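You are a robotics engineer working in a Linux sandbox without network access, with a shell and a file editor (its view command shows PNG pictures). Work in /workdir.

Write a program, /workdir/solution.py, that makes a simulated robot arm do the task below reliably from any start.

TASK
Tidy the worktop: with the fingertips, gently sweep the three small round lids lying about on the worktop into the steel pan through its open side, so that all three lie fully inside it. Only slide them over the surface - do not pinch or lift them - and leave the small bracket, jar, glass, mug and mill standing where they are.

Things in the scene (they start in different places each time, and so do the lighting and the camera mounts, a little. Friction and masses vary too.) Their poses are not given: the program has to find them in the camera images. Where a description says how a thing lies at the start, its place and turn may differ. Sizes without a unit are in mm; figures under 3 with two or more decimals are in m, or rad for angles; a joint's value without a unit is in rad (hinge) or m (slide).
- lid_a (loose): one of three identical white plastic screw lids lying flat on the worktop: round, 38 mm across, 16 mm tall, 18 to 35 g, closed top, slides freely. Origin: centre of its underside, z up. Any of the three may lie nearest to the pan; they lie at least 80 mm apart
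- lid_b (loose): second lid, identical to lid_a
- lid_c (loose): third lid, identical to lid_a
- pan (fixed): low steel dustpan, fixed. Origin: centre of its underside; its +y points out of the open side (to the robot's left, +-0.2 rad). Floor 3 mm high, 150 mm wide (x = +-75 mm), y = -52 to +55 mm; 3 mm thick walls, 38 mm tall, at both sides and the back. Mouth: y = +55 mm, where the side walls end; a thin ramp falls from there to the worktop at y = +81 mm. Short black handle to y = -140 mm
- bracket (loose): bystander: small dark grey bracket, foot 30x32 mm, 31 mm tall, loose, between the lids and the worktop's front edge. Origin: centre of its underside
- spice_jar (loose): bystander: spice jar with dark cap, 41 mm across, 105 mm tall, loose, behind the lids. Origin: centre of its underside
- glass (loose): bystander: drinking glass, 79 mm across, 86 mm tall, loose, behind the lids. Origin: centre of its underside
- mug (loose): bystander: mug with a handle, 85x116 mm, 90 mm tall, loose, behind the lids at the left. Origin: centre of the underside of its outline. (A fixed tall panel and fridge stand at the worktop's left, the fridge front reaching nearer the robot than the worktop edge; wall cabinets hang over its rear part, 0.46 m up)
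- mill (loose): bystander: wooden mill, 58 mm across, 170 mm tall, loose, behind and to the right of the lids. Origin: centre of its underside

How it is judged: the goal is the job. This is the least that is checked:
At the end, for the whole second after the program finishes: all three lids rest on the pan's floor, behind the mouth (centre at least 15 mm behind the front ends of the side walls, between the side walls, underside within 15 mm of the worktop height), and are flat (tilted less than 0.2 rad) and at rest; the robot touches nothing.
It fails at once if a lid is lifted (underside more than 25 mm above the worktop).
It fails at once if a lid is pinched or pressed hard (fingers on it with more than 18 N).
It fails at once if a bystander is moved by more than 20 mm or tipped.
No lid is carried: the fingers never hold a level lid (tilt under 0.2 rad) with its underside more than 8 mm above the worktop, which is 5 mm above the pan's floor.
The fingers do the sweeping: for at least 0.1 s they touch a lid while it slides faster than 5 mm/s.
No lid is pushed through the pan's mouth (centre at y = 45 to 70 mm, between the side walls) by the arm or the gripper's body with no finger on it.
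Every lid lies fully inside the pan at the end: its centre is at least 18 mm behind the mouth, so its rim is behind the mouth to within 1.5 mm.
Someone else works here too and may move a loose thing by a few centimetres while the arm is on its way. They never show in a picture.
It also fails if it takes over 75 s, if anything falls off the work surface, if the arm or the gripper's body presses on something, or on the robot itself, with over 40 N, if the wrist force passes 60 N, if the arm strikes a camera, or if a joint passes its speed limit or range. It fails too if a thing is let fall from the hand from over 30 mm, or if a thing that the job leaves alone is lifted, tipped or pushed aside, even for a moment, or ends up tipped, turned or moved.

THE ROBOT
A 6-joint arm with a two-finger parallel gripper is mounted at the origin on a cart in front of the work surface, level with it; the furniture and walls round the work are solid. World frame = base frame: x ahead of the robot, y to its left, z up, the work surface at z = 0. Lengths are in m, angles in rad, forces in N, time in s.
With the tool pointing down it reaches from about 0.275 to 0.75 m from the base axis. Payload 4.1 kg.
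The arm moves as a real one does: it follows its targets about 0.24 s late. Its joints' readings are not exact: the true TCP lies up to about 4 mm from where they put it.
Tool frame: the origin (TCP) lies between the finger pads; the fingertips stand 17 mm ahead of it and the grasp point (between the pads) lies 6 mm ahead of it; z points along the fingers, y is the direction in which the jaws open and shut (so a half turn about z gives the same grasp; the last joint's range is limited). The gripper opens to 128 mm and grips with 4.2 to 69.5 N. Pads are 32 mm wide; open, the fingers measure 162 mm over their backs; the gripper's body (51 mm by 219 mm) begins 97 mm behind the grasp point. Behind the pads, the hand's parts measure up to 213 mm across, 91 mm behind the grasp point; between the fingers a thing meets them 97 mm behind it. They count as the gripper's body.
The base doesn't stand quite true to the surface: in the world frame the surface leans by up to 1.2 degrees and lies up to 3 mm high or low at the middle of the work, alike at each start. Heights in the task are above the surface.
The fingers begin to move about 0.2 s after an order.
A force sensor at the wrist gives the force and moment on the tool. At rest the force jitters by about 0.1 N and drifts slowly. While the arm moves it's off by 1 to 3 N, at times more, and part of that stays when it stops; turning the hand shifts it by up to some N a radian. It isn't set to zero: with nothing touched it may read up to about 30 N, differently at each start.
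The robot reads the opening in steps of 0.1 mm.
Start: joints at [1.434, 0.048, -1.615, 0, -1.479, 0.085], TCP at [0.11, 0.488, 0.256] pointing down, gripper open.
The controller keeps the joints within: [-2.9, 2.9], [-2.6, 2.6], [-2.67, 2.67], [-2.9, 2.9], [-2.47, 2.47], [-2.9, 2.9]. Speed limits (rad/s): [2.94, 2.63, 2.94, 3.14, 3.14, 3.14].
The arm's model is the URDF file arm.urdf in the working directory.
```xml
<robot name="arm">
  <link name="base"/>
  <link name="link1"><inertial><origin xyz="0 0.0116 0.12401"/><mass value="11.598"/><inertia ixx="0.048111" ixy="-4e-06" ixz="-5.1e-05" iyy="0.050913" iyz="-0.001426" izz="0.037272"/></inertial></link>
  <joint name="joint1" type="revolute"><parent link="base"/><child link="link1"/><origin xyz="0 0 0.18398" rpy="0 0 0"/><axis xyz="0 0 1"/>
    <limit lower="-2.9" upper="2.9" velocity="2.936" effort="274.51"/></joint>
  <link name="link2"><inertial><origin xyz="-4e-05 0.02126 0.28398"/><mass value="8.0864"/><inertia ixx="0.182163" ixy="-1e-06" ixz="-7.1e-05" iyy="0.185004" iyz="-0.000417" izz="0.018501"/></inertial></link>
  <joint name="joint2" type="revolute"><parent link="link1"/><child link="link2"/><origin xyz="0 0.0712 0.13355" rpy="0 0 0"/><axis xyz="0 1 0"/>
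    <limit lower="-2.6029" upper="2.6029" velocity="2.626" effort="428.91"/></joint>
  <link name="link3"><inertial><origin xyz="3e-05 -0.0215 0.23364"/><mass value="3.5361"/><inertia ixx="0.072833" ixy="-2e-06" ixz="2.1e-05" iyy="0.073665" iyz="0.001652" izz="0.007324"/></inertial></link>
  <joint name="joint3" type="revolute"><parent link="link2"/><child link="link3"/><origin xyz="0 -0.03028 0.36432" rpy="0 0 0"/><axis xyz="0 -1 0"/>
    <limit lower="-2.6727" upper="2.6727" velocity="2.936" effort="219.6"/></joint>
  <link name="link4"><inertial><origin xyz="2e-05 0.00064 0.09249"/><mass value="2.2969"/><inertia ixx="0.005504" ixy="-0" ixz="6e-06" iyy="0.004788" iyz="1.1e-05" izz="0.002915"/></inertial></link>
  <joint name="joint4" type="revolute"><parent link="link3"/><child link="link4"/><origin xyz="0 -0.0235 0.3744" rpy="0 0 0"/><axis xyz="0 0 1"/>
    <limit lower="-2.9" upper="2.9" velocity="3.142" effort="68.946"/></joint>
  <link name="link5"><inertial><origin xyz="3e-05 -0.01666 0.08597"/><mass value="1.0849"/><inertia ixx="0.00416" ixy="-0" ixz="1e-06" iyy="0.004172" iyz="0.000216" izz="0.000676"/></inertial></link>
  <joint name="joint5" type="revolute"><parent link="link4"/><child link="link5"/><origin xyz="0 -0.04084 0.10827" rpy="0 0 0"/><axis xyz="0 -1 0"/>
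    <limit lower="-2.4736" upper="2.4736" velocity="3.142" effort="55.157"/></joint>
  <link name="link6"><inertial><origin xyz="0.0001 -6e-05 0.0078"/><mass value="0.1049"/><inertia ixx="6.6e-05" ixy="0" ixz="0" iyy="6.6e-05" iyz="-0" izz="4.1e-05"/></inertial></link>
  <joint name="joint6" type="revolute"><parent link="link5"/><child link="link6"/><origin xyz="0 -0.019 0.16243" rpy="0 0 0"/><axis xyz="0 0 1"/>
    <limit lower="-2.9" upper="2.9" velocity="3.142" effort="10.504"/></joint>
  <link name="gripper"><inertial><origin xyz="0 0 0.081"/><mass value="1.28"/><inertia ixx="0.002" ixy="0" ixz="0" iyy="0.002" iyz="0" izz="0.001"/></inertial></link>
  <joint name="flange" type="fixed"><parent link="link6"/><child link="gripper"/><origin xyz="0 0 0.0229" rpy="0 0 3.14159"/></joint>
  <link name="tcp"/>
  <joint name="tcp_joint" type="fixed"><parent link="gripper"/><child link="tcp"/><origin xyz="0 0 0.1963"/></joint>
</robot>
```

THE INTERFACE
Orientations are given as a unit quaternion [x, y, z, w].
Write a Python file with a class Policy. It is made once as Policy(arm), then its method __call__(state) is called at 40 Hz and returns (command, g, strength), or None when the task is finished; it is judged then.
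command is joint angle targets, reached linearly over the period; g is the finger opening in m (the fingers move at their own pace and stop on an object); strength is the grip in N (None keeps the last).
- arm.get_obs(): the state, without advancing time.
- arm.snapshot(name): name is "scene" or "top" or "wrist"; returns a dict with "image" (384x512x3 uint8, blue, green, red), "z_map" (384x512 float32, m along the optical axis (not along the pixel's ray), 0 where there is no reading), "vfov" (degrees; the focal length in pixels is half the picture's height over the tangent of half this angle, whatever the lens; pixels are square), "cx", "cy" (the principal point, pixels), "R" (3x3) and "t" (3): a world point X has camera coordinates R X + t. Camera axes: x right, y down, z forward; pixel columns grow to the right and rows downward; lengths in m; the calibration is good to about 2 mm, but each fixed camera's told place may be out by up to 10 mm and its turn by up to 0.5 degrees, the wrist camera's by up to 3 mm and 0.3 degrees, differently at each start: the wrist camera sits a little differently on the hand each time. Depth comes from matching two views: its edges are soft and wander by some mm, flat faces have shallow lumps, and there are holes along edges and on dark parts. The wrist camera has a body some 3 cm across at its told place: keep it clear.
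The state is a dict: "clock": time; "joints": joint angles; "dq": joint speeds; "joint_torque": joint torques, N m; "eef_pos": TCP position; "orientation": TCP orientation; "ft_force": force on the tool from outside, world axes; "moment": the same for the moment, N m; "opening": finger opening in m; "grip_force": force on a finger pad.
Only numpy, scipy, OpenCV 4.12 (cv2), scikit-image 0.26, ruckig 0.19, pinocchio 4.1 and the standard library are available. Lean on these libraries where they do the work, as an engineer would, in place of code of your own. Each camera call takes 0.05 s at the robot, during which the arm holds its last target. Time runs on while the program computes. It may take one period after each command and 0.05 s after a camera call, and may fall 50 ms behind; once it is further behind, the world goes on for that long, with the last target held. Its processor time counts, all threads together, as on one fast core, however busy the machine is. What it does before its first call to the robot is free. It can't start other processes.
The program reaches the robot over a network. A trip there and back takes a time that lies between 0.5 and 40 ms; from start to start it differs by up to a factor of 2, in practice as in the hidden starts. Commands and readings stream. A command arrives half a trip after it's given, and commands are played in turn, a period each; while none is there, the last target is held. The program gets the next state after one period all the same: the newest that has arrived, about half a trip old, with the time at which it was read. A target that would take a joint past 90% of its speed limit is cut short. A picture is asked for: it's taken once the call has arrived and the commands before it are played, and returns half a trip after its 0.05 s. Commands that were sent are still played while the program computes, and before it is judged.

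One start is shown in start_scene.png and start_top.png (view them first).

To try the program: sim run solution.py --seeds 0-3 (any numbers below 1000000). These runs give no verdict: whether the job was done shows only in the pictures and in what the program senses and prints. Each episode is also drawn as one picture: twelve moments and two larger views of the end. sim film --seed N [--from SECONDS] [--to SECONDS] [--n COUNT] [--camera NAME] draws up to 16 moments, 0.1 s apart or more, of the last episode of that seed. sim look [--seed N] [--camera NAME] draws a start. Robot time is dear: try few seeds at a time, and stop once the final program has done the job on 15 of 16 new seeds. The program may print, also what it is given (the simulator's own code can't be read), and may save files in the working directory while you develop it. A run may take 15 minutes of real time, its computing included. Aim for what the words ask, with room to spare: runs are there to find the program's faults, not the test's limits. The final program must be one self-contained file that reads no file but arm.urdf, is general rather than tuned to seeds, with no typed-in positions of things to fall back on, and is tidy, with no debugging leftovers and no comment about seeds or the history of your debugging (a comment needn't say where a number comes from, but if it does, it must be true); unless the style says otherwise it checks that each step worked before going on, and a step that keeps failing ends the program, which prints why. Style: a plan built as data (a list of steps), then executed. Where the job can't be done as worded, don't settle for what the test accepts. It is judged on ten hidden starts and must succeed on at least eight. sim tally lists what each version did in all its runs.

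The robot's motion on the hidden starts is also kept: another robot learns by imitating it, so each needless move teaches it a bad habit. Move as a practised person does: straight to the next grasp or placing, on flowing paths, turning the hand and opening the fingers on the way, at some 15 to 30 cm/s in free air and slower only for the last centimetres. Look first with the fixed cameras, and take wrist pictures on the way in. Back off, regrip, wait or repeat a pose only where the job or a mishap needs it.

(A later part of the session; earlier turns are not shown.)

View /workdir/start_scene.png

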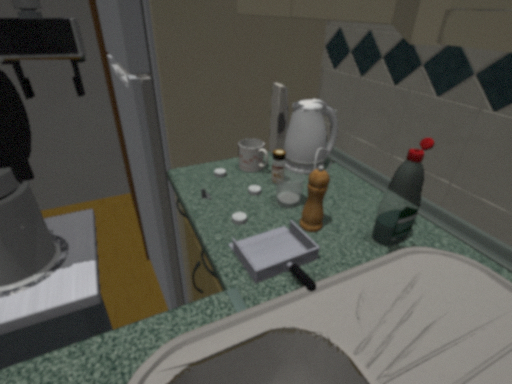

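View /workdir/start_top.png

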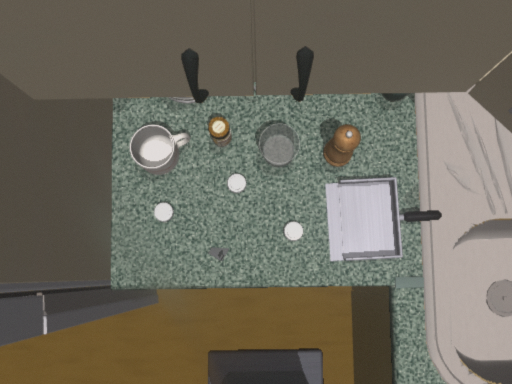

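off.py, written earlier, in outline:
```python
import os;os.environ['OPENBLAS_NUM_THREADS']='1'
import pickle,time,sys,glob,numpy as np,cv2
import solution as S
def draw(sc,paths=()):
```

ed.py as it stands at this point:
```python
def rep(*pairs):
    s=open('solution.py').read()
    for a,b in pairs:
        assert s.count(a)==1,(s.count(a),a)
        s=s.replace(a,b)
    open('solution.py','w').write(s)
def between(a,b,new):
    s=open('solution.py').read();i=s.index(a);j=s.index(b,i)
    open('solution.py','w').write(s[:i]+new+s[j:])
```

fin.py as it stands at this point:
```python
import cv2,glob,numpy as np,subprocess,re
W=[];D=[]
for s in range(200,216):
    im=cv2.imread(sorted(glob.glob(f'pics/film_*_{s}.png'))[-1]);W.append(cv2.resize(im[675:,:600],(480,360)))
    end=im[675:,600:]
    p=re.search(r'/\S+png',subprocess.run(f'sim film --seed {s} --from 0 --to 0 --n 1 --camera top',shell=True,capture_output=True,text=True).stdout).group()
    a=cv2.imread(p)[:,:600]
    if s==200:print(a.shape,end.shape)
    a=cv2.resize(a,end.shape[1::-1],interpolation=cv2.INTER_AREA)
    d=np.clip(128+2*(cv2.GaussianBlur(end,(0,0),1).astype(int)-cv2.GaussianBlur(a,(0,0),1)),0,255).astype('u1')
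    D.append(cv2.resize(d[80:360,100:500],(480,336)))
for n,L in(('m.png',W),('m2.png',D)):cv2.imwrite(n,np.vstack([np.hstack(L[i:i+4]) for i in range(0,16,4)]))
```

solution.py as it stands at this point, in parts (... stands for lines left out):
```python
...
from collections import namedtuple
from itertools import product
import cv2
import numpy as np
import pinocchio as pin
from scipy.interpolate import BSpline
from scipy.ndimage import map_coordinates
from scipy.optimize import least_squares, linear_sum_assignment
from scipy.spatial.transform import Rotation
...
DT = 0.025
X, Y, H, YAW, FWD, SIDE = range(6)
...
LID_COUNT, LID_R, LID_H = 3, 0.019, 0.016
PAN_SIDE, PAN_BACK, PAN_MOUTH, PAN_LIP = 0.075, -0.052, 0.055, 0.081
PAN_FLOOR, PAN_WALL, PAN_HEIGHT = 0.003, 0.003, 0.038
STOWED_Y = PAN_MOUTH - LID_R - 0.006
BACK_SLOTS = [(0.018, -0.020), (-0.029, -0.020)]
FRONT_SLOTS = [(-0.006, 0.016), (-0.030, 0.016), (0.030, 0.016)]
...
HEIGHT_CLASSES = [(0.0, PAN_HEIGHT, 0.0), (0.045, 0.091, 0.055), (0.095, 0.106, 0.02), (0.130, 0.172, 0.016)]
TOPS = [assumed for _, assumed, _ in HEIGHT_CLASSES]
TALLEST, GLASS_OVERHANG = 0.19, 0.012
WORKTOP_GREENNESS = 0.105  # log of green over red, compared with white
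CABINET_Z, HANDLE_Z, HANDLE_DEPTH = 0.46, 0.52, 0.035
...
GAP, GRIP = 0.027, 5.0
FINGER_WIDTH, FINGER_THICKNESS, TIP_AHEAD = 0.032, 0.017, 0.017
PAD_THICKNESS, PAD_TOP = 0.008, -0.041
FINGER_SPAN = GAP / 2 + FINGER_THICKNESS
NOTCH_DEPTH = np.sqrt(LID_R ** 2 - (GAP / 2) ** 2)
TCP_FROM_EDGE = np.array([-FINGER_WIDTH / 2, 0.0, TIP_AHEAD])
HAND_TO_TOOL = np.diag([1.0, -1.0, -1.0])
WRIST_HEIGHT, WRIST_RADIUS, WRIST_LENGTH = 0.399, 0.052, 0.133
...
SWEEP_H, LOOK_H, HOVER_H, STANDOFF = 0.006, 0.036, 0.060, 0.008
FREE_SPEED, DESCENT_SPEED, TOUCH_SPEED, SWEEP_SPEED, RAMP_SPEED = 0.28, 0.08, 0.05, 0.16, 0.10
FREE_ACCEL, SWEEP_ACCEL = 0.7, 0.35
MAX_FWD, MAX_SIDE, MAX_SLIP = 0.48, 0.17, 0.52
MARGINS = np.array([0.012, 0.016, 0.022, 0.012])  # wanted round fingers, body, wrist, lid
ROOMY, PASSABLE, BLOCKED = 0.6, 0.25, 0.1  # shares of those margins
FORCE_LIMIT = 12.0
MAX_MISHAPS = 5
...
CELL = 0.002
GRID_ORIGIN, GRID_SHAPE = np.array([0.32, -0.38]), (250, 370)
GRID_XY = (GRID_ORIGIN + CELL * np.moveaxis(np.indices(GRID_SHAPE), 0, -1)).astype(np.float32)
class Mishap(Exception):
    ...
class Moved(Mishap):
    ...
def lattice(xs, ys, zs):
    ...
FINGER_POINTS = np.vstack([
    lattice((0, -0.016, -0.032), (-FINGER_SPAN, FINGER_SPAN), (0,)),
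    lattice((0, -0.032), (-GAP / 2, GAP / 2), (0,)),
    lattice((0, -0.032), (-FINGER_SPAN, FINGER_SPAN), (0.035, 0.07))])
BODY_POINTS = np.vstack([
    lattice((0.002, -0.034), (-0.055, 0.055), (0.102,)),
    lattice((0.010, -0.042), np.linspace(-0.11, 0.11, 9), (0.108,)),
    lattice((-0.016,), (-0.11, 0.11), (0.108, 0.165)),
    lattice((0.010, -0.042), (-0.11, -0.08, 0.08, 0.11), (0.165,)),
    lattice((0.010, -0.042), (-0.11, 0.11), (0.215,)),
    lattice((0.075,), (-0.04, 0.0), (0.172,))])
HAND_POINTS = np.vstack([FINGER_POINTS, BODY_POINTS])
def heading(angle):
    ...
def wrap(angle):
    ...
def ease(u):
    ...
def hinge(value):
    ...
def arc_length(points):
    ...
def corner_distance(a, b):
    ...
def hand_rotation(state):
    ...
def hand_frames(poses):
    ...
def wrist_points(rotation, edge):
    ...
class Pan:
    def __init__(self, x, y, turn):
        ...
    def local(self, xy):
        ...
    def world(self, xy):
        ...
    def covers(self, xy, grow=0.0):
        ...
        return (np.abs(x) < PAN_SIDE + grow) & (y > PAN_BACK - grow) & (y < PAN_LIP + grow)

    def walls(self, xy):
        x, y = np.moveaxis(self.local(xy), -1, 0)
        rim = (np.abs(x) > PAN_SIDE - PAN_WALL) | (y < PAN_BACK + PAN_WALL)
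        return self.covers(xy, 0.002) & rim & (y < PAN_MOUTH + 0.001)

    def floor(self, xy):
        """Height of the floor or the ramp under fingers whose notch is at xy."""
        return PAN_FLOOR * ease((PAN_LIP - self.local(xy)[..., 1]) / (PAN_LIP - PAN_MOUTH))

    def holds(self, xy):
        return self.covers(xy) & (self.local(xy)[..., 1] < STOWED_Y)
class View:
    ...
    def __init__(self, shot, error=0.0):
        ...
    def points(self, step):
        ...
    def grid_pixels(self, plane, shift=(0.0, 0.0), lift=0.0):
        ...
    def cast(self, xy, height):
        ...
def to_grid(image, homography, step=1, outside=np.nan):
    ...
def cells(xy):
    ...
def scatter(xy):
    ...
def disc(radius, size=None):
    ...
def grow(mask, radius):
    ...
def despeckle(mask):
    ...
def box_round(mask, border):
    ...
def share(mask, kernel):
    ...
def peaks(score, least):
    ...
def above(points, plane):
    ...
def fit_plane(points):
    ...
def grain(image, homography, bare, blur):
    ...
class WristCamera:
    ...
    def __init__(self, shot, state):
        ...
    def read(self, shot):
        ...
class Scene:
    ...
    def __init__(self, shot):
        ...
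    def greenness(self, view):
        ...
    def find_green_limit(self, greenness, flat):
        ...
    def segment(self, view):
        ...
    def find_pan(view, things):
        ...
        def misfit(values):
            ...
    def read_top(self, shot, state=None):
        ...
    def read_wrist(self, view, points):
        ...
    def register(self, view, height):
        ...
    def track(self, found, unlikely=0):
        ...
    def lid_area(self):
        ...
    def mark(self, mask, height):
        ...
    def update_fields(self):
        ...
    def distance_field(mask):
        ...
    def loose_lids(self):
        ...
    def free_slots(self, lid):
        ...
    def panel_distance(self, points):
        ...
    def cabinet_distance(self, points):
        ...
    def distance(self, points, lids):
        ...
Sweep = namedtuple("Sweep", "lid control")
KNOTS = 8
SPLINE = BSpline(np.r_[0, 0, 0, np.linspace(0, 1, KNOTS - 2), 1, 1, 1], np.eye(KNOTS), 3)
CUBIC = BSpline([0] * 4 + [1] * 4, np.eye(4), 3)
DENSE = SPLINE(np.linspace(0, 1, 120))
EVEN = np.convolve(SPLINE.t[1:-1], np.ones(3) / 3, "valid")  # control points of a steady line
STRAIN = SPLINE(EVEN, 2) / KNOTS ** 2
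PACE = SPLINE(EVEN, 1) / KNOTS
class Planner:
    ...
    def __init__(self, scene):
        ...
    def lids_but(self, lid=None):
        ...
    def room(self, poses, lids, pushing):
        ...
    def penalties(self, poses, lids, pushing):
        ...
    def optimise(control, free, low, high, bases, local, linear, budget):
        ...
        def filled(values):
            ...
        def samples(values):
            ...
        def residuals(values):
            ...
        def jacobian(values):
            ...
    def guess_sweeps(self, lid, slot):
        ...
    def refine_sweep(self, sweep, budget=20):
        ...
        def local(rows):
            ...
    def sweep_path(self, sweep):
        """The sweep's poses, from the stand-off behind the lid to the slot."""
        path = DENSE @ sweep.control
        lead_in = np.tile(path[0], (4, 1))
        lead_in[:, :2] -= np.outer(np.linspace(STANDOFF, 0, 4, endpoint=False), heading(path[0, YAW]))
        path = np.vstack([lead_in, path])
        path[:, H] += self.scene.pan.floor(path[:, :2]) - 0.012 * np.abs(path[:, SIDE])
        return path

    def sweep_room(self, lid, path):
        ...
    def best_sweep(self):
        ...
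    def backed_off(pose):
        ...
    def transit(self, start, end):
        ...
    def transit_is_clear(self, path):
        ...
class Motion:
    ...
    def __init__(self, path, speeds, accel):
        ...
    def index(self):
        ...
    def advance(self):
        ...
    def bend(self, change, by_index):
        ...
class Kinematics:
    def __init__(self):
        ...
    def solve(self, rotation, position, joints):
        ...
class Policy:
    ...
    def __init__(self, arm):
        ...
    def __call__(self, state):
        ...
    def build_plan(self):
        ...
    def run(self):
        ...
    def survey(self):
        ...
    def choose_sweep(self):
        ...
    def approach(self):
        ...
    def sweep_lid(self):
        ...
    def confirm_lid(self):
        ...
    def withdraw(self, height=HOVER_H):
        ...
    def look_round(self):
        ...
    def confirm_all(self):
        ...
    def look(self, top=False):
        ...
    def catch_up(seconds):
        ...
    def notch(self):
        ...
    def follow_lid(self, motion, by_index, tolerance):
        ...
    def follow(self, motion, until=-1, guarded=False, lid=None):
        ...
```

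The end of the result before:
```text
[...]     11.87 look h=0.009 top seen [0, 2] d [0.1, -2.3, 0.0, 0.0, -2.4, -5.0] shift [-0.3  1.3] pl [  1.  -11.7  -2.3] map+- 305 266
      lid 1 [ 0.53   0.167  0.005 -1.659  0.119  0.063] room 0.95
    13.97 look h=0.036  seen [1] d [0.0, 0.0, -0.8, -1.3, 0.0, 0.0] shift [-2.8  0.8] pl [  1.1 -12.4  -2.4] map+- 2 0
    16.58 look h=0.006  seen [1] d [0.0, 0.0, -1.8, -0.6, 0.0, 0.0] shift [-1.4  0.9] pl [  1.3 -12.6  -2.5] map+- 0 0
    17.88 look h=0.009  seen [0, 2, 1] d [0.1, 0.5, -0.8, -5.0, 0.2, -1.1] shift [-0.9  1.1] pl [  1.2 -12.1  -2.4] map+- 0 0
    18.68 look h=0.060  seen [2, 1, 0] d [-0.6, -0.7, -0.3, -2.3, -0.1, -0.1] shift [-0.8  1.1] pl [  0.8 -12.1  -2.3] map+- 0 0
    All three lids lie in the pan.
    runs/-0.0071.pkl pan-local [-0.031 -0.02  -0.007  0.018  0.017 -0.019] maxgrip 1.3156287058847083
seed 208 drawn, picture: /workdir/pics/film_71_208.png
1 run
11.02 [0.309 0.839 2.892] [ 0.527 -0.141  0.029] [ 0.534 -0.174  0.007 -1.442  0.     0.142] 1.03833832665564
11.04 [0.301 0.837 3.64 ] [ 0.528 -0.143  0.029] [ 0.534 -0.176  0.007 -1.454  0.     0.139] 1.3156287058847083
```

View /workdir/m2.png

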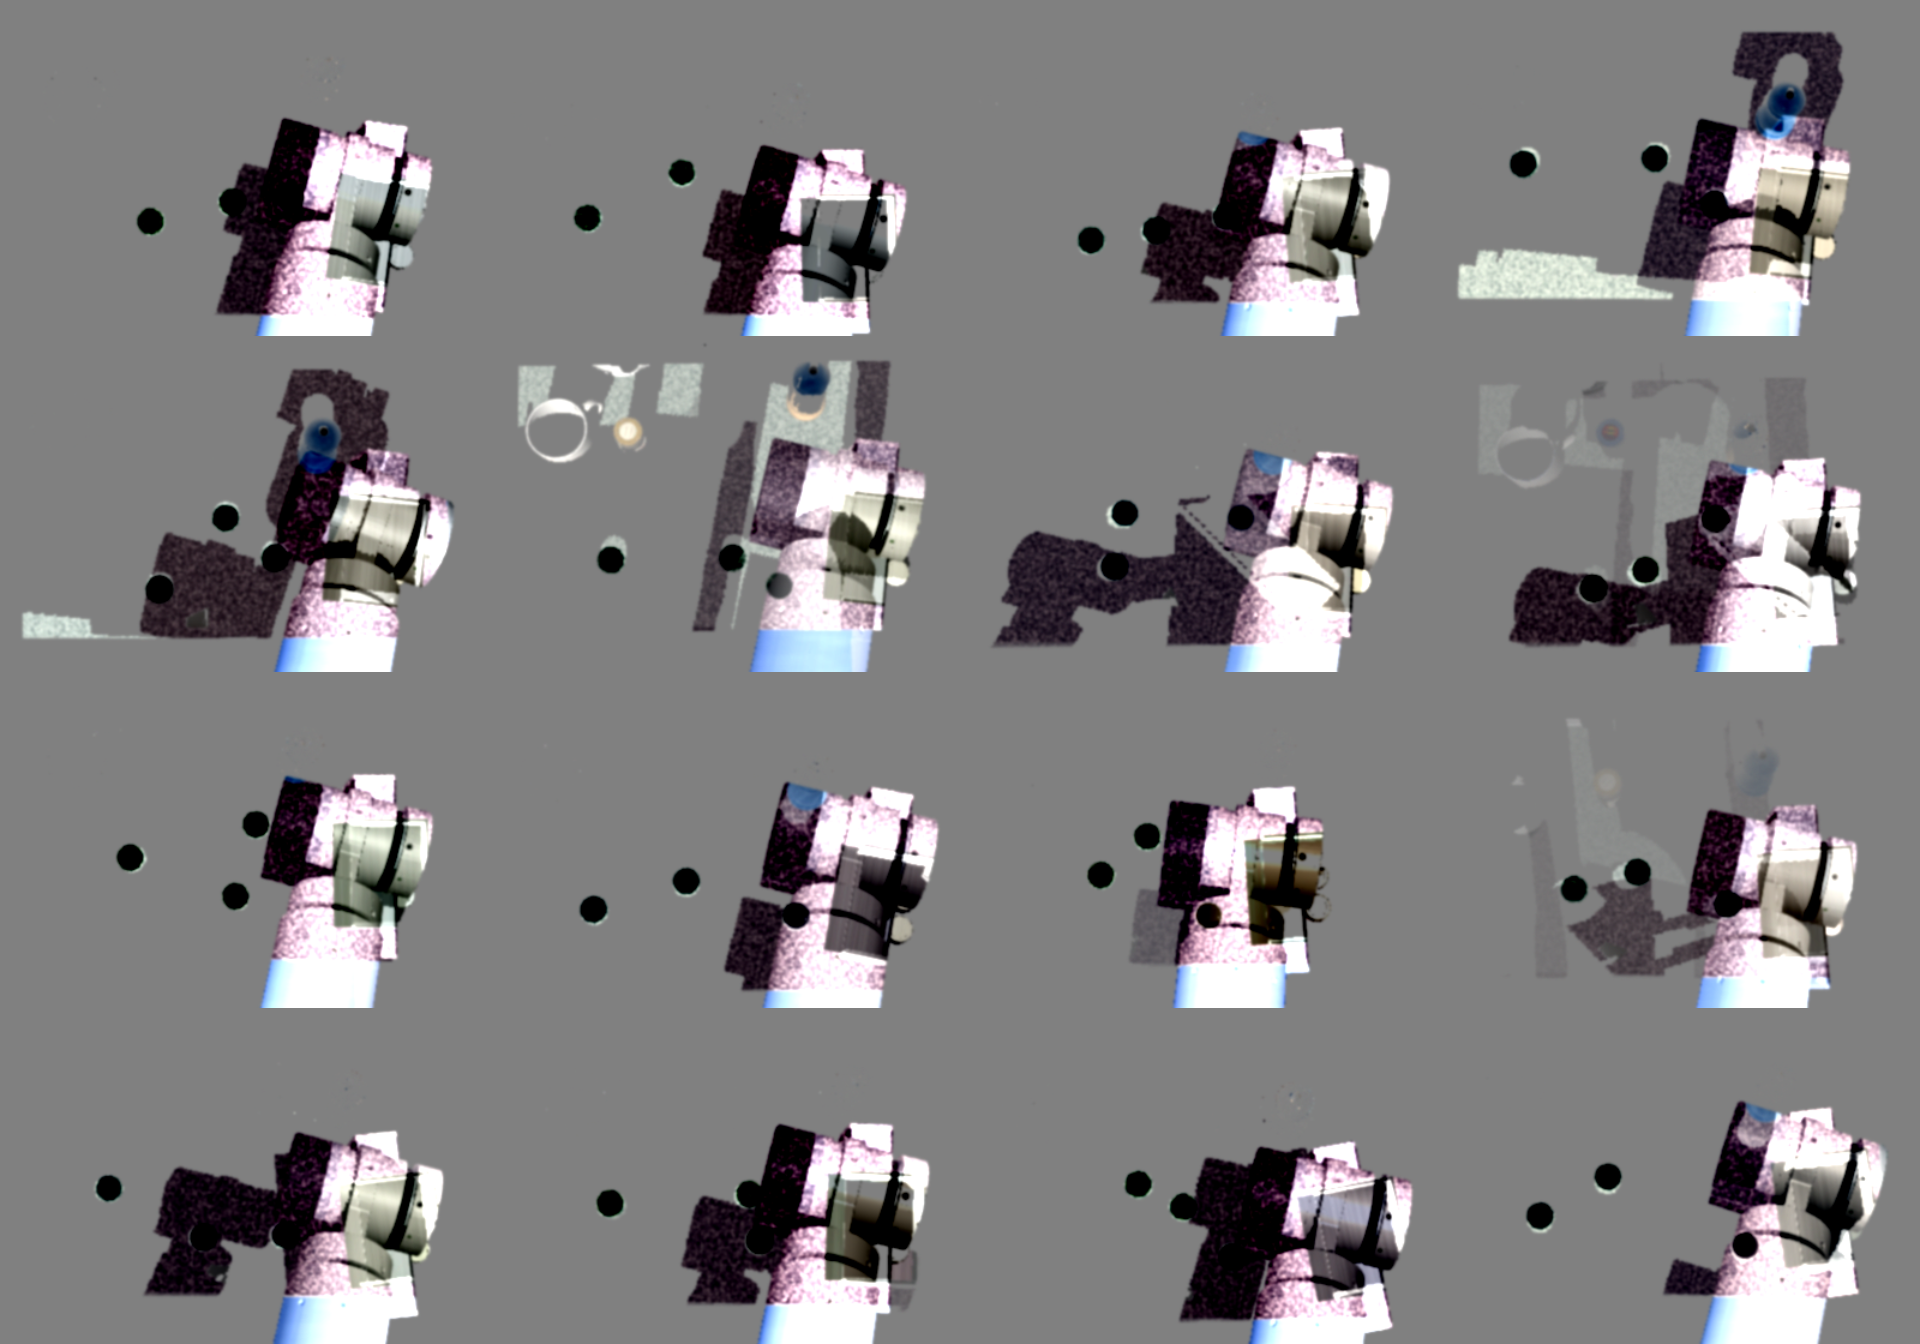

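```bash
cd /workdir; cat > v15.py <<'E'
from off import *
from scipy.ndimage import median_filter
rows=[]
for f in sys.argv[1:]:
    log,pics,ev=pickle.load(open(f,'rb'));sc=S.Scene(pics[0][2]);w=S.WristCamera(pics[1][2],pics[1][1])
    for n,st,c in pics[2:5]:
        if n=='wrist':sc.read_wrist(*w.read(c))
    N=np.array([(l[0]['eef_pos']+S.hand_rotation(l[0])@([S.NOTCH_DEPTH,0,0]-S.TCP_FROM_EDGE)) for l in log]);y=sc.pan.local(N[:,:2]-sc.shift)[:,1]
    g=np.array([l[0]['grip_force'] for l in log]);F=np.array([l[0]['ft_force'] for l in log]);fz=F[:,2]-median_filter(F[:,2],41)
    ok=(N[:,2]<.02)&(np.gradient(y)<0);rows.append(np.c_[y,g,fz][ok])
    if g.max()>1:
        i=g.argmax();print(np.c_[y*1e3,N[:,2]*1e3,g,F-F[i-30]][i-22:i+5])
R=np.vstack(rows)
for a in range(130,-20,-10):
    m=(R[:,0]*1e3<a)&(R[:,0]*1e3>=a-10)
    if m.any():print(a,'grip mean %.3f max %.2f  fz max %.2f'%(R[m,1].mean(),R[m,1].max(),R[m,2].max()))
E
python3 v15.py runs/*.pkl
```

```text
[[98.029  9.642  0.109 -0.293 -0.815 -0.621]
 [95.597  9.677  0.107 -0.488 -0.769 -0.527]
 [93.177  9.691  0.128 -0.375 -0.548 -0.101]
 [90.778  9.682  0.145 -0.426 -0.358  0.264]
 [88.445  9.651  0.173 -0.158 -0.441 -0.475]
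 [86.192  9.613  0.21  -0.334 -0.052 -0.128]
 [84.009  9.576  0.247 -0.028 -0.137 -0.275]
 [81.795  9.568  0.266 -0.502 -0.253  0.162]
 [79.494  9.614  0.251 -0.248 -0.232 -0.016]
 [77.137  9.714  0.197 -0.325 -0.093  0.256]
 [74.762  9.868  0.128 -0.496 -0.06  -0.019]
 [72.406 10.058  0.081 -0.437  0.228 -0.308]
 [70.076 10.285  0.045 -0.557 -0.522 -0.181]
 [67.766 10.532  0.027 -0.913 -0.424 -0.491]
 [65.472 10.79   0.03  -0.697 -0.603 -0.387]
 [63.195 11.04   0.043 -0.431 -0.274 -0.788]
 [60.939 11.274  0.065 -0.485  0.08  -1.499]
 [58.707 11.474  0.126 -0.445 -0.487 -0.787]
 [56.5   11.646  0.301 -0.239 -0.047  0.299]
 [54.319 11.79   0.635  0.595 -0.135  1.181]
 [52.161 11.909  0.624  0.679  0.589  1.153]
 [50.022 12.001  1.038  0.281  0.607  2.617]
 [47.899 12.084  1.316  0.288  0.584  3.349]
 [45.779 12.097  0.081  0.034 -0.177 -0.209]
 [43.662 12.103  0.011  0.144 -0.41   0.1  ]
 [41.568 12.051  0.037 -0.494 -0.542  0.191]
 [39.495 11.988  0.045 -0.098 -0.318 -0.291]]
130 grip mean 0.064 max 0.16  fz max 0.82
120 grip mean 0.067 max 0.20  fz max 0.93
110 grip mean 0.063 max 0.20  fz max 0.74
100 grip mean 0.074 max 0.21  fz max 0.70
90 grip mean 0.078 max 0.27  fz max 0.64
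80 grip mean 0.051 max 0.25  fz max 0.69
70 grip mean 0.042 max 0.06  fz max 0.96
60 grip mean 0.090 max 1.04  fz max 2.91
50 grip mean 0.055 max 1.32  fz max 3.64
40 grip mean 0.051 max 0.10  fz max 0.84
30 grip mean 0.059 max 0.11  fz max 0.89
20 grip mean 0.048 max 0.10  fz max 0.91
10 grip mean 0.045 max 0.11  fz max 0.80
0 grip mean 0.043 max 0.11  fz max 0.83
-10 grip mean 0.041 max 0.10  fz max 0.89
```

```bash
cd /workdir; python3 - <<'E'
from ed import *
between("    def floor(self","    def holds",'''    def climb(self, xy):
        """How far the fingers rise for a lid at xy.

        They keep pace with the lid's rear edge on the ramp, or friction would pin it down.
        """
        stages = [PAN_MOUTH - LID_R, PAN_LIP - LID_R + 0.005, PAN_LIP + LID_R]
        return np.interp(self.local(xy)[..., 1], stages, [PAN_FLOOR + 0.001, 0.0006, 0])

''')
rep(("pan.floor(","pan.climb("))
E
cat solution.py dbg.txt > dev.py; sim run dev.py --seeds 208 | grep -v look | cut -c1-170; python3 v15.py runs/-0.0071.pkl
```

```text
seed 208: ran (20.43 s, 0.52 s of it while the program computed)
  peaks (forces smoothed over 0.04 s; joint_speed as a share of its limit): {'wrist_N': 1.03, 'joint_speed': 0.38}
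  printed:
      lid 0 [ 0.475  0.012  0.006 -1.761  0.002 -0.   ] room 0.95
      lid 1 [ 0.53   0.167  0.005 -1.709  0.137  0.067] room 0.93
      lid 2 [ 0.587 -0.022  0.006 -2.698  0.48   0.01 ] room 0.85
    All three lids lie in the pan.
    runs/-0.0071.pkl pan-local [-0.031 -0.02   0.017 -0.019 -0.008  0.018] maxgrip 0.26628915744367987
seed 208 drawn, picture: /workdir/pics/film_72_208.png
1 run
130 grip mean 0.062 max 0.10  fz max 0.41
120 grip mean 0.065 max 0.09  fz max 0.32
110 grip mean 0.060 max 0.07  fz max 0.33
100 grip mean 0.062 max 0.07  fz max 0.63
90 grip mean 0.063 max 0.08  fz max 0.64
80 grip mean 0.054 max 0.08  fz max 0.10
70 grip mean 0.045 max 0.06  fz max 0.34
60 grip mean 0.068 max 0.09  fz max 0.94
50 grip mean 0.029 max 0.05  fz max 0.35
40 grip mean 0.029 max 0.04  fz max 0.56
30 grip mean 0.039 max 0.06  fz max 0.62
20 grip mean 0.042 max 0.06  fz max 0.47
10 grip mean 0.042 max 0.05  fz max 0.61
0 grip mean 0.035 max 0.04  fz max 0.12
-10 grip mean 0.033 max 0.05  fz max 0.29
```

```bash
cd /workdir; sim run solution.py --seeds 300-307 | grep -v -e drawn -e printed: | sed 's/(forces.*limit)//'; sim run solution.py --seeds 308-315 | grep -v -e drawn -e printed: | sed 's/(forces.*limit)//'; sed -i 's/range(200,216)/range(300,316)/' fin.py; python3 fin.py
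```

View /workdir/m.png

View /workdir/m2.png

```text
seed 300: ran (20.8 s, 0.72 s of it while the program computed)
  peaks : {'wrist_N': 1.03, 'joint_speed': 0.33}; upsets: ['lid_a was moved 15 mm at 3.2 s']
    All three lids lie in the pan.
seed 301: ran (20.18 s, 0.44 s of it while the program computed)
  peaks : {'wrist_N': 1.02, 'joint_speed': 0.33}; upsets: ['lid_a was moved 23 mm at 3.1 s']
    All three lids lie in the pan.
seed 302: ran (19.07 s, 0.33 s of it while the program computed)
  peaks : {'wrist_N': 1.02, 'joint_speed': 0.27}; upsets: ['lid_a was moved 35 mm at 2.5 s']
    All three lids lie in the pan.
seed 303: ran (22.32 s, 0.65 s of it while the program computed)
  peaks : {'wrist_N': 1.05, 'joint_speed': 0.28}
    All three lids lie in the pan.
seed 304: ran (18.91 s, 0.28 s of it while the program computed)
  peaks : {'wrist_N': 1.01, 'joint_speed': 0.35}
    All three lids lie in the pan.
seed 305: ran (21.16 s, 0.29 s of it while the program computed)
  peaks : {'wrist_N': 1.08, 'joint_speed': 0.37}; upsets: ['lid_a was moved 32 mm at 1.9 s']
    All three lids lie in the pan.
seed 306: ran (20.37 s, 0.38 s of it while the program computed)
  peaks : {'wrist_N': 1.36, 'joint_speed': 0.45}; upsets: ['lid_a was moved 31 mm at 2.8 s']
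    3.3 s, approach: something has come into the way.
    All three lids lie in the pan.
seed 307: ran (18.47 s, 0.2 s of it while the program computed)
  peaks : {'wrist_N': 1.01, 'joint_speed': 0.27}
    All three lids lie in the pan.
8 run
seed 308: ran (20.65 s, 0.38 s of it while the program computed)
  peaks : {'wrist_N': 1.02, 'joint_speed': 0.27}; upsets: ['lid_a was moved 21 mm at 2.9 s']
    All three lids lie in the pan.
seed 309: ran (20.26 s, 0.82 s of it while the program computed)
  peaks : {'wrist_N': 1.03, 'joint_speed': 0.36}
    All three lids lie in the pan.
seed 310: ran (18.63 s, 0.4 s of it while the program computed)
  peaks : {'wrist_N': 1.03, 'joint_speed': 0.33}
    All three lids lie in the pan.
seed 311: ran (20.53 s, 0.42 s of it while the program computed)
  peaks : {'wrist_N': 1.03, 'joint_speed': 0.27}
    All three lids lie in the pan.
seed 312: ran (19.67 s, 0.24 s of it while the program computed)
  peaks : {'wrist_N': 1.01, 'joint_speed': 0.24}; upsets: ['lid_a was moved 31 mm at 2.3 s']
    All three lids lie in the pan.
seed 313: ran (21.17 s, 0.23 s of it while the program computed)
  peaks : {'wrist_N': 1.04, 'joint_speed': 0.28}; upsets: ['lid_a was moved 16 mm at 2.6 s']
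    All three lids lie in the pan.
seed 314: ran (20.85 s, 0.41 s of it while the program computed)
  peaks : {'wrist_N': 1.02, 'joint_speed': 0.24}; upsets: ['lid_a was moved 18 mm at 2.6 s']
    All three lids lie in the pan.
seed 315: ran (19.89 s, 1.18 s of it while the program computed)
  peaks : {'wrist_N': 1.36, 'joint_speed': 0.41}
    All three lids lie in the pan.
8 run
```

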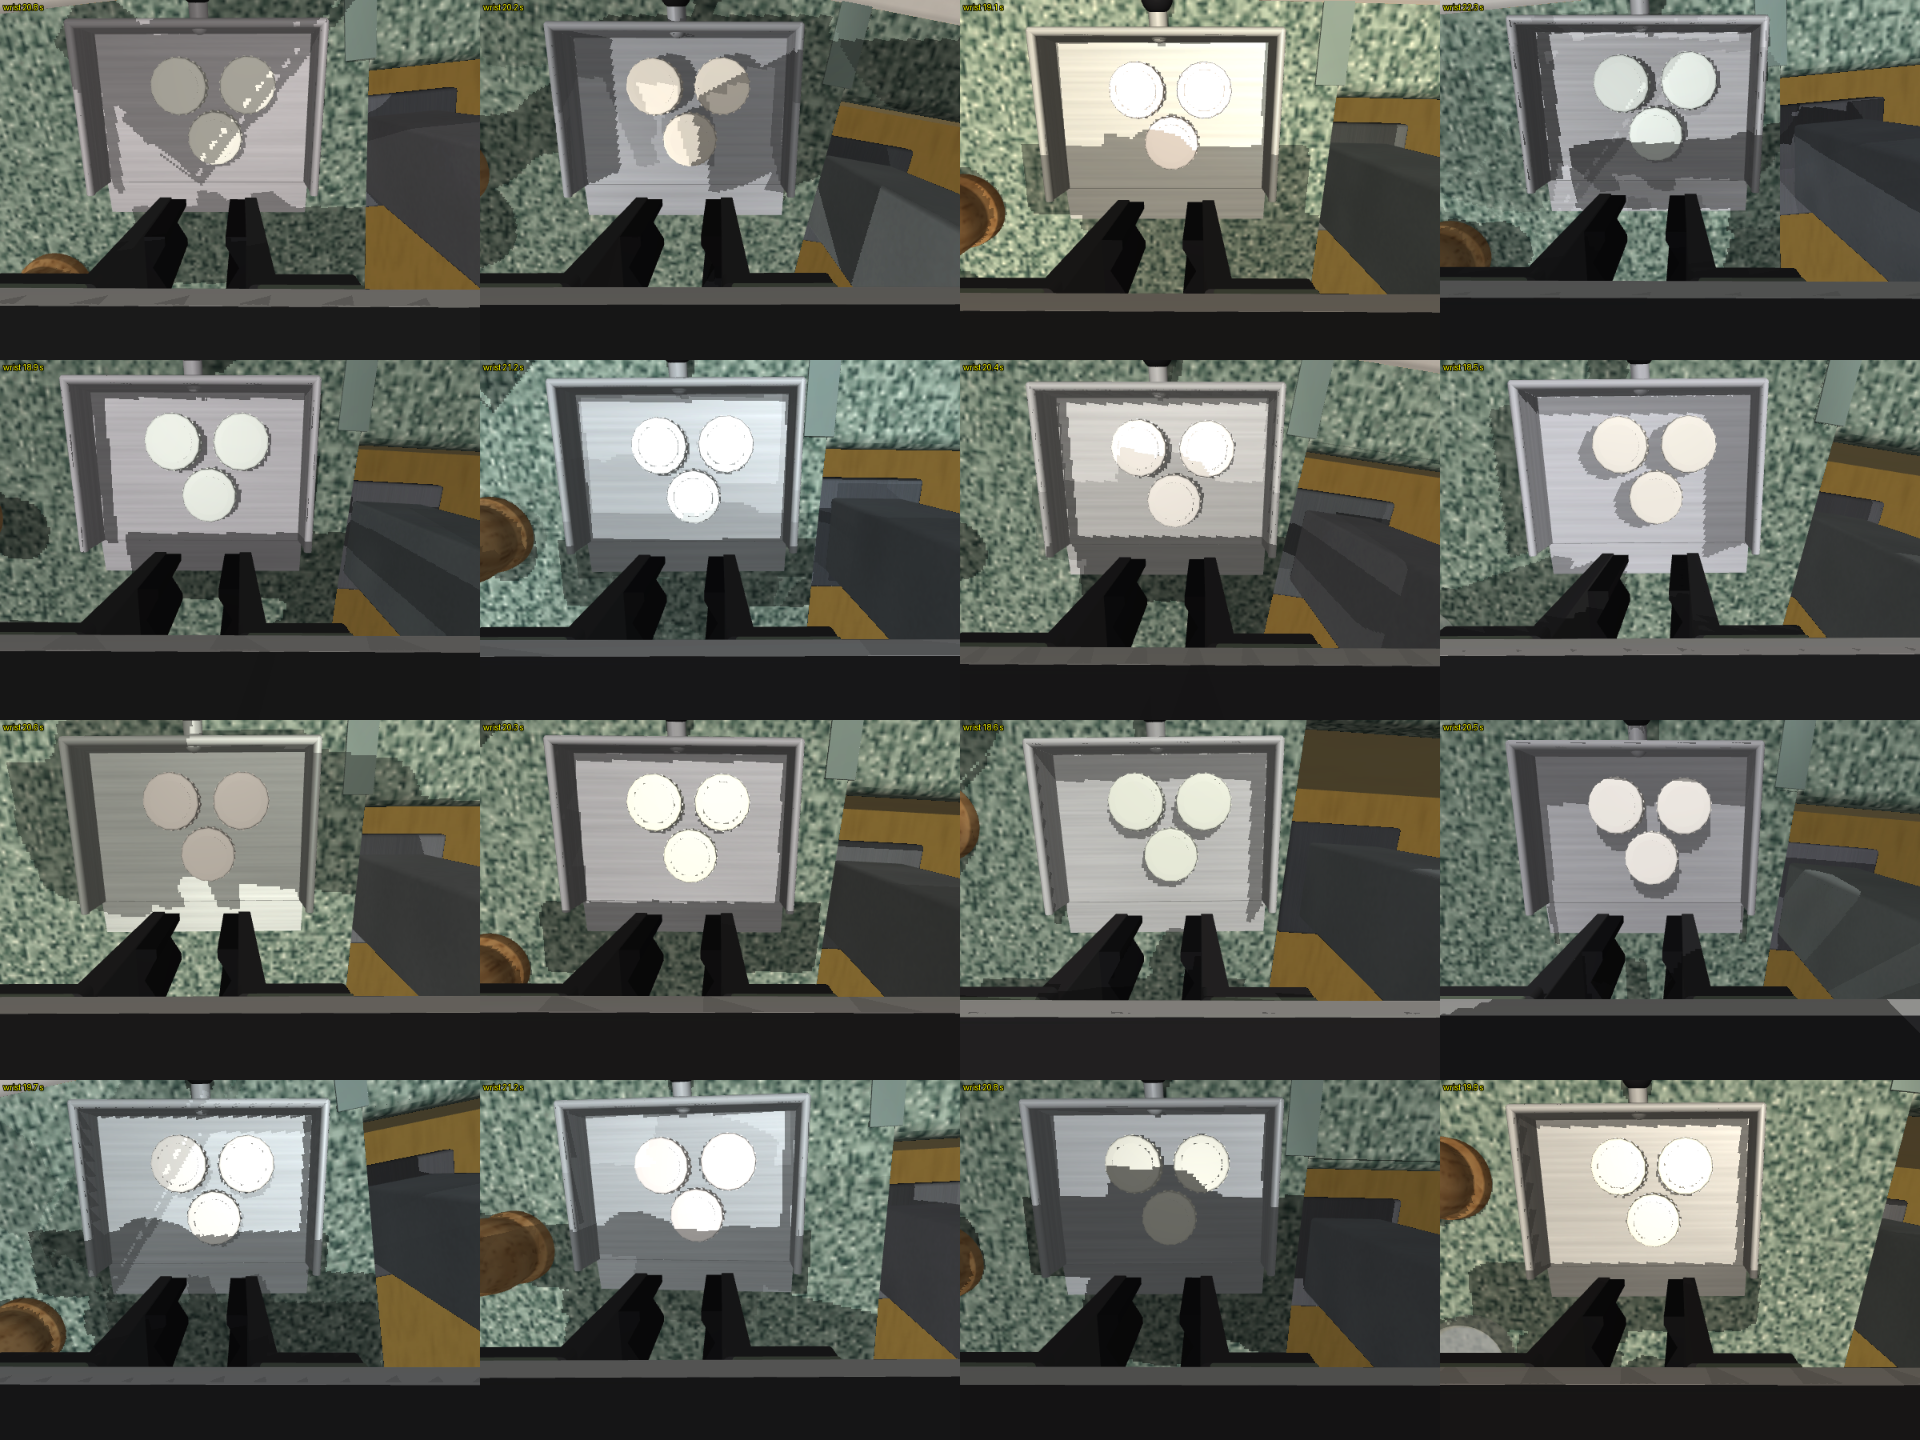

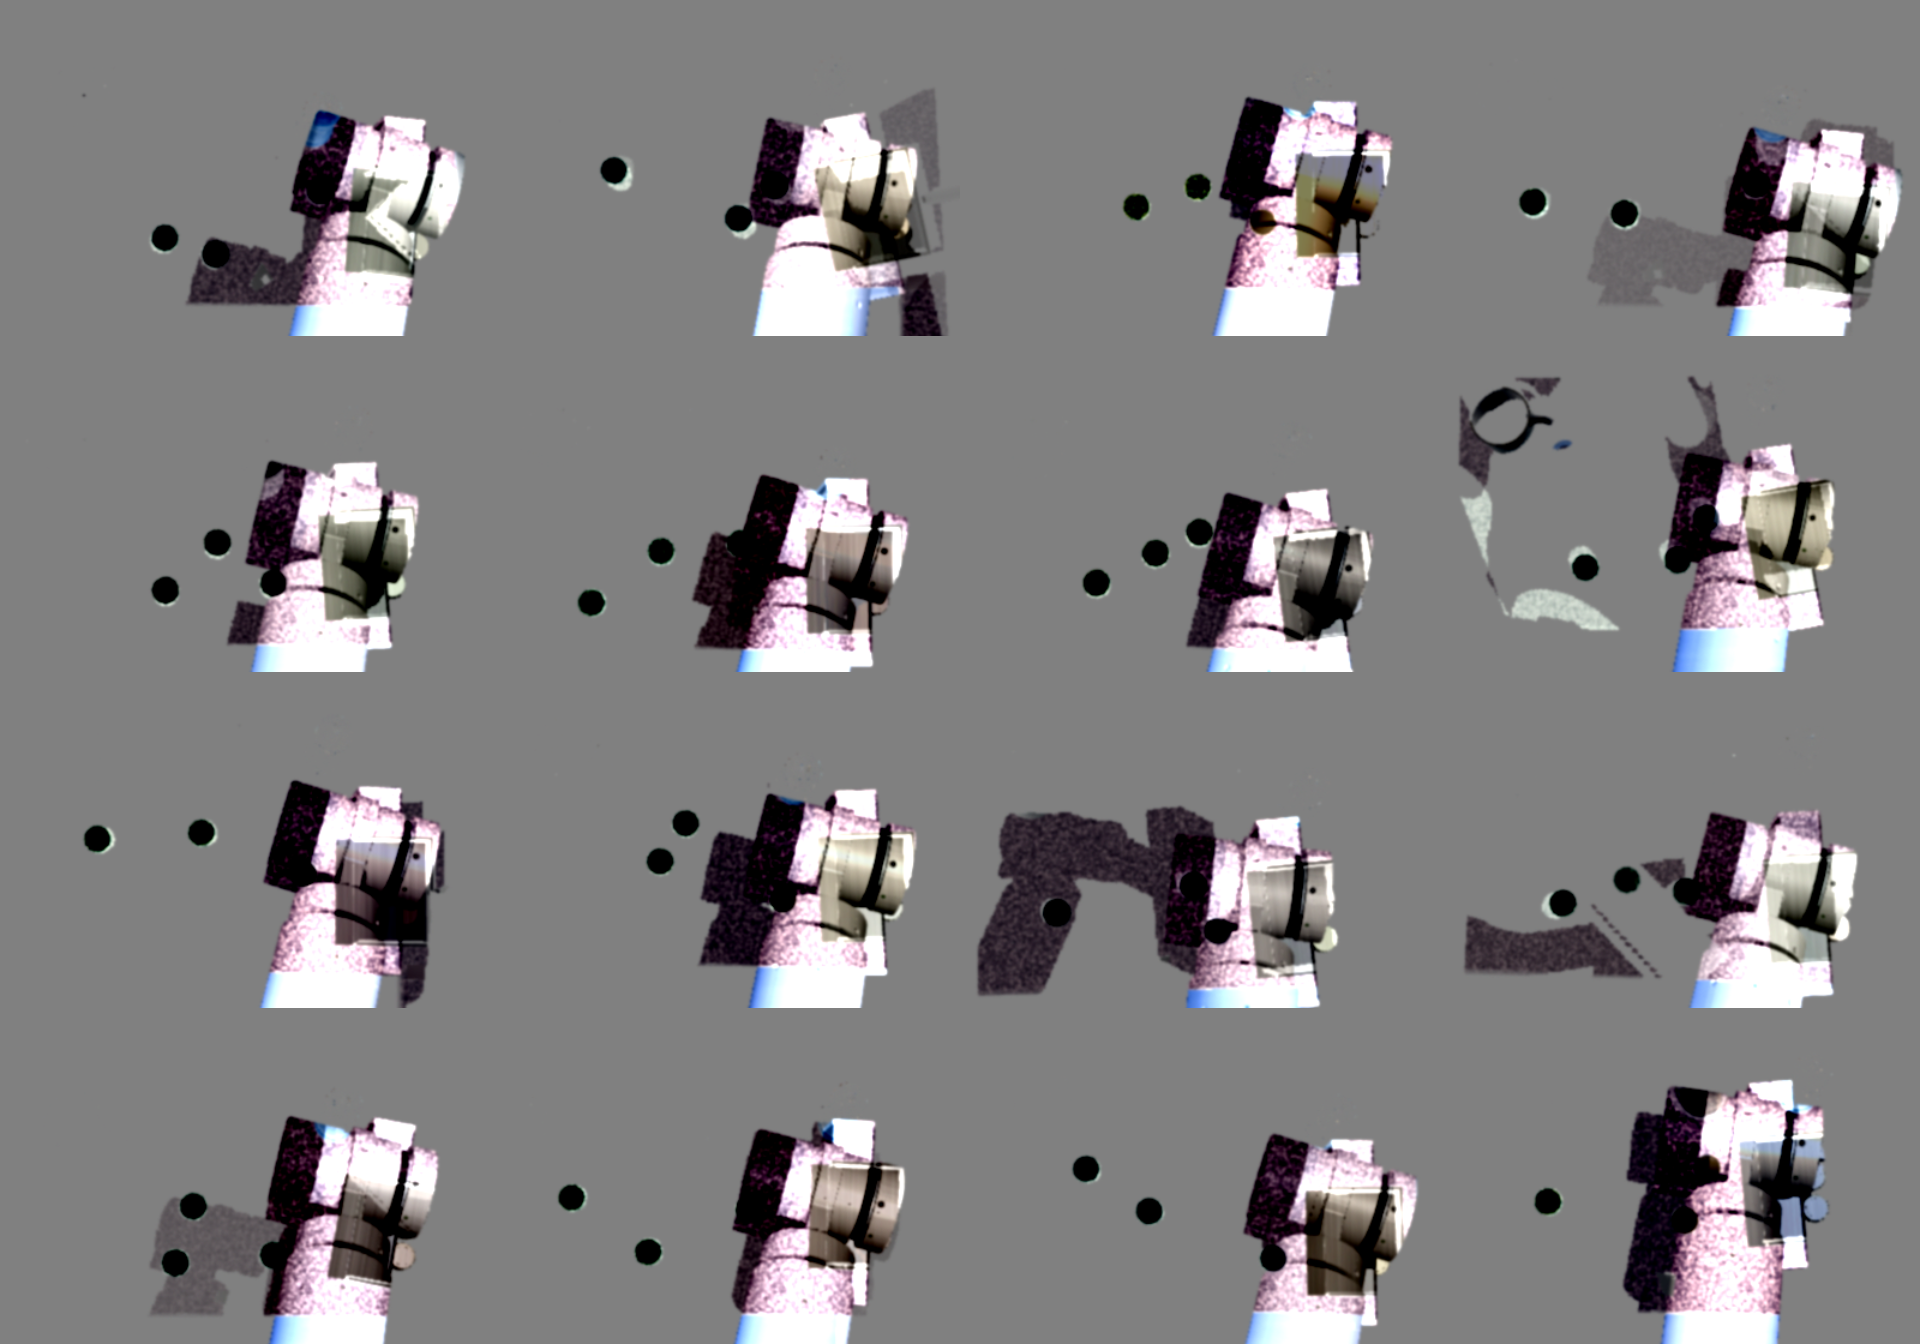

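```bash
cd /workdir; python3 - <<'E'
import ast,re
s=open('solution.py').read();t=ast.parse(s)
names={n.id for n in ast.walk(t) if isinstance(n,ast.Name) and isinstance(n.ctx,ast.Store)}|{n.name for n in ast.walk(t) if isinstance(n,(ast.FunctionDef,ast.ClassDef))}
print('unused:',[n for n in names if len(re.findall(r'\b'+n+r'\b',s))<2])
E
grep -nE 'seed|open\(|pickle|print' solution.py; sim tally | tail -30; mkdir -p scratch; mv v*.py ex1.py cap.py dev.py fault.py off.py st.py p.py ed.py rv.py fin.py dbg.txt o.txt m.png m2.png data ex runs scratch/; rm -rf __pycache__; ls
```

```text
unused: ['__call__', 'Policy']
845:            print(f"Stopped: {mishap}.")
854:                print(f"{self.state['clock']:.1f} s, {step.__name__}: {mishap}.")
856:                    print("Stopped: too many steps failed.")
860:        print("All three lids lie in the pan.")
versions 1-1: 6 runs
version 2, ex1.py: 1 runs, on seeds 0; peak wrist force 18 N, highest fall 0 mm, largest shift of a thing to be left alone 0 mm
version 3, ex1.py: 1 runs, on seeds 0; peak wrist force 18 N, highest fall 0 mm, largest shift of a thing to be left alone 0 mm
version 4, cap.py: 30 runs, on seeds 100-129; peak wrist force 0 N, highest fall 0 mm, largest shift of a thing to be left alone 0 mm
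version 5, dev.py: 2 runs, on seeds 0-1; peak wrist force 1 N, highest fall 0 mm, largest shift of a thing to be left alone 0 mm
version 6, dev.py: 6 runs, on seeds 2-7; peak wrist force 1 N, highest fall 0 mm, largest shift of a thing to be left alone 0 mm
version 7, fault.py: 1 runs, on seeds 7; peak wrist force 1 N, highest fall 0 mm, largest shift of a thing to be left alone 0 mm
version 8, dev.py: 6 runs, on seeds 8-13; peak wrist force 1 N, highest fall 0 mm, largest shift of a thing to be left alone 0 mm
version 9, fault.py: 1 runs, on seeds 7; peak wrist force 1 N, highest fall 0 mm, largest shift of a thing to be left alone 0 mm
version 10, solution.py: 16 runs, on seeds 200-215; peak wrist force 5 N, highest fall 0 mm, largest shift of a thing to be left alone 0 mm
version 11, dev.py: 1 runs, on seeds 208; peak wrist force 3 N, highest fall 0 mm, largest shift of a thing to be left alone 0 mm
version 12, dev.py: 1 runs, on seeds 208; peak wrist force 1 N, highest fall 0 mm, largest shift of a thing to be left alone 0 mm
version 13, solution.py as it stands: 16 runs, on seeds 300-315; peak wrist force 1 N, highest fall 0 mm, largest shift of a thing to be left alone 0 mm
arm.urdf
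pics
scratch
solution.py
start_scene.png
start_top.png
```

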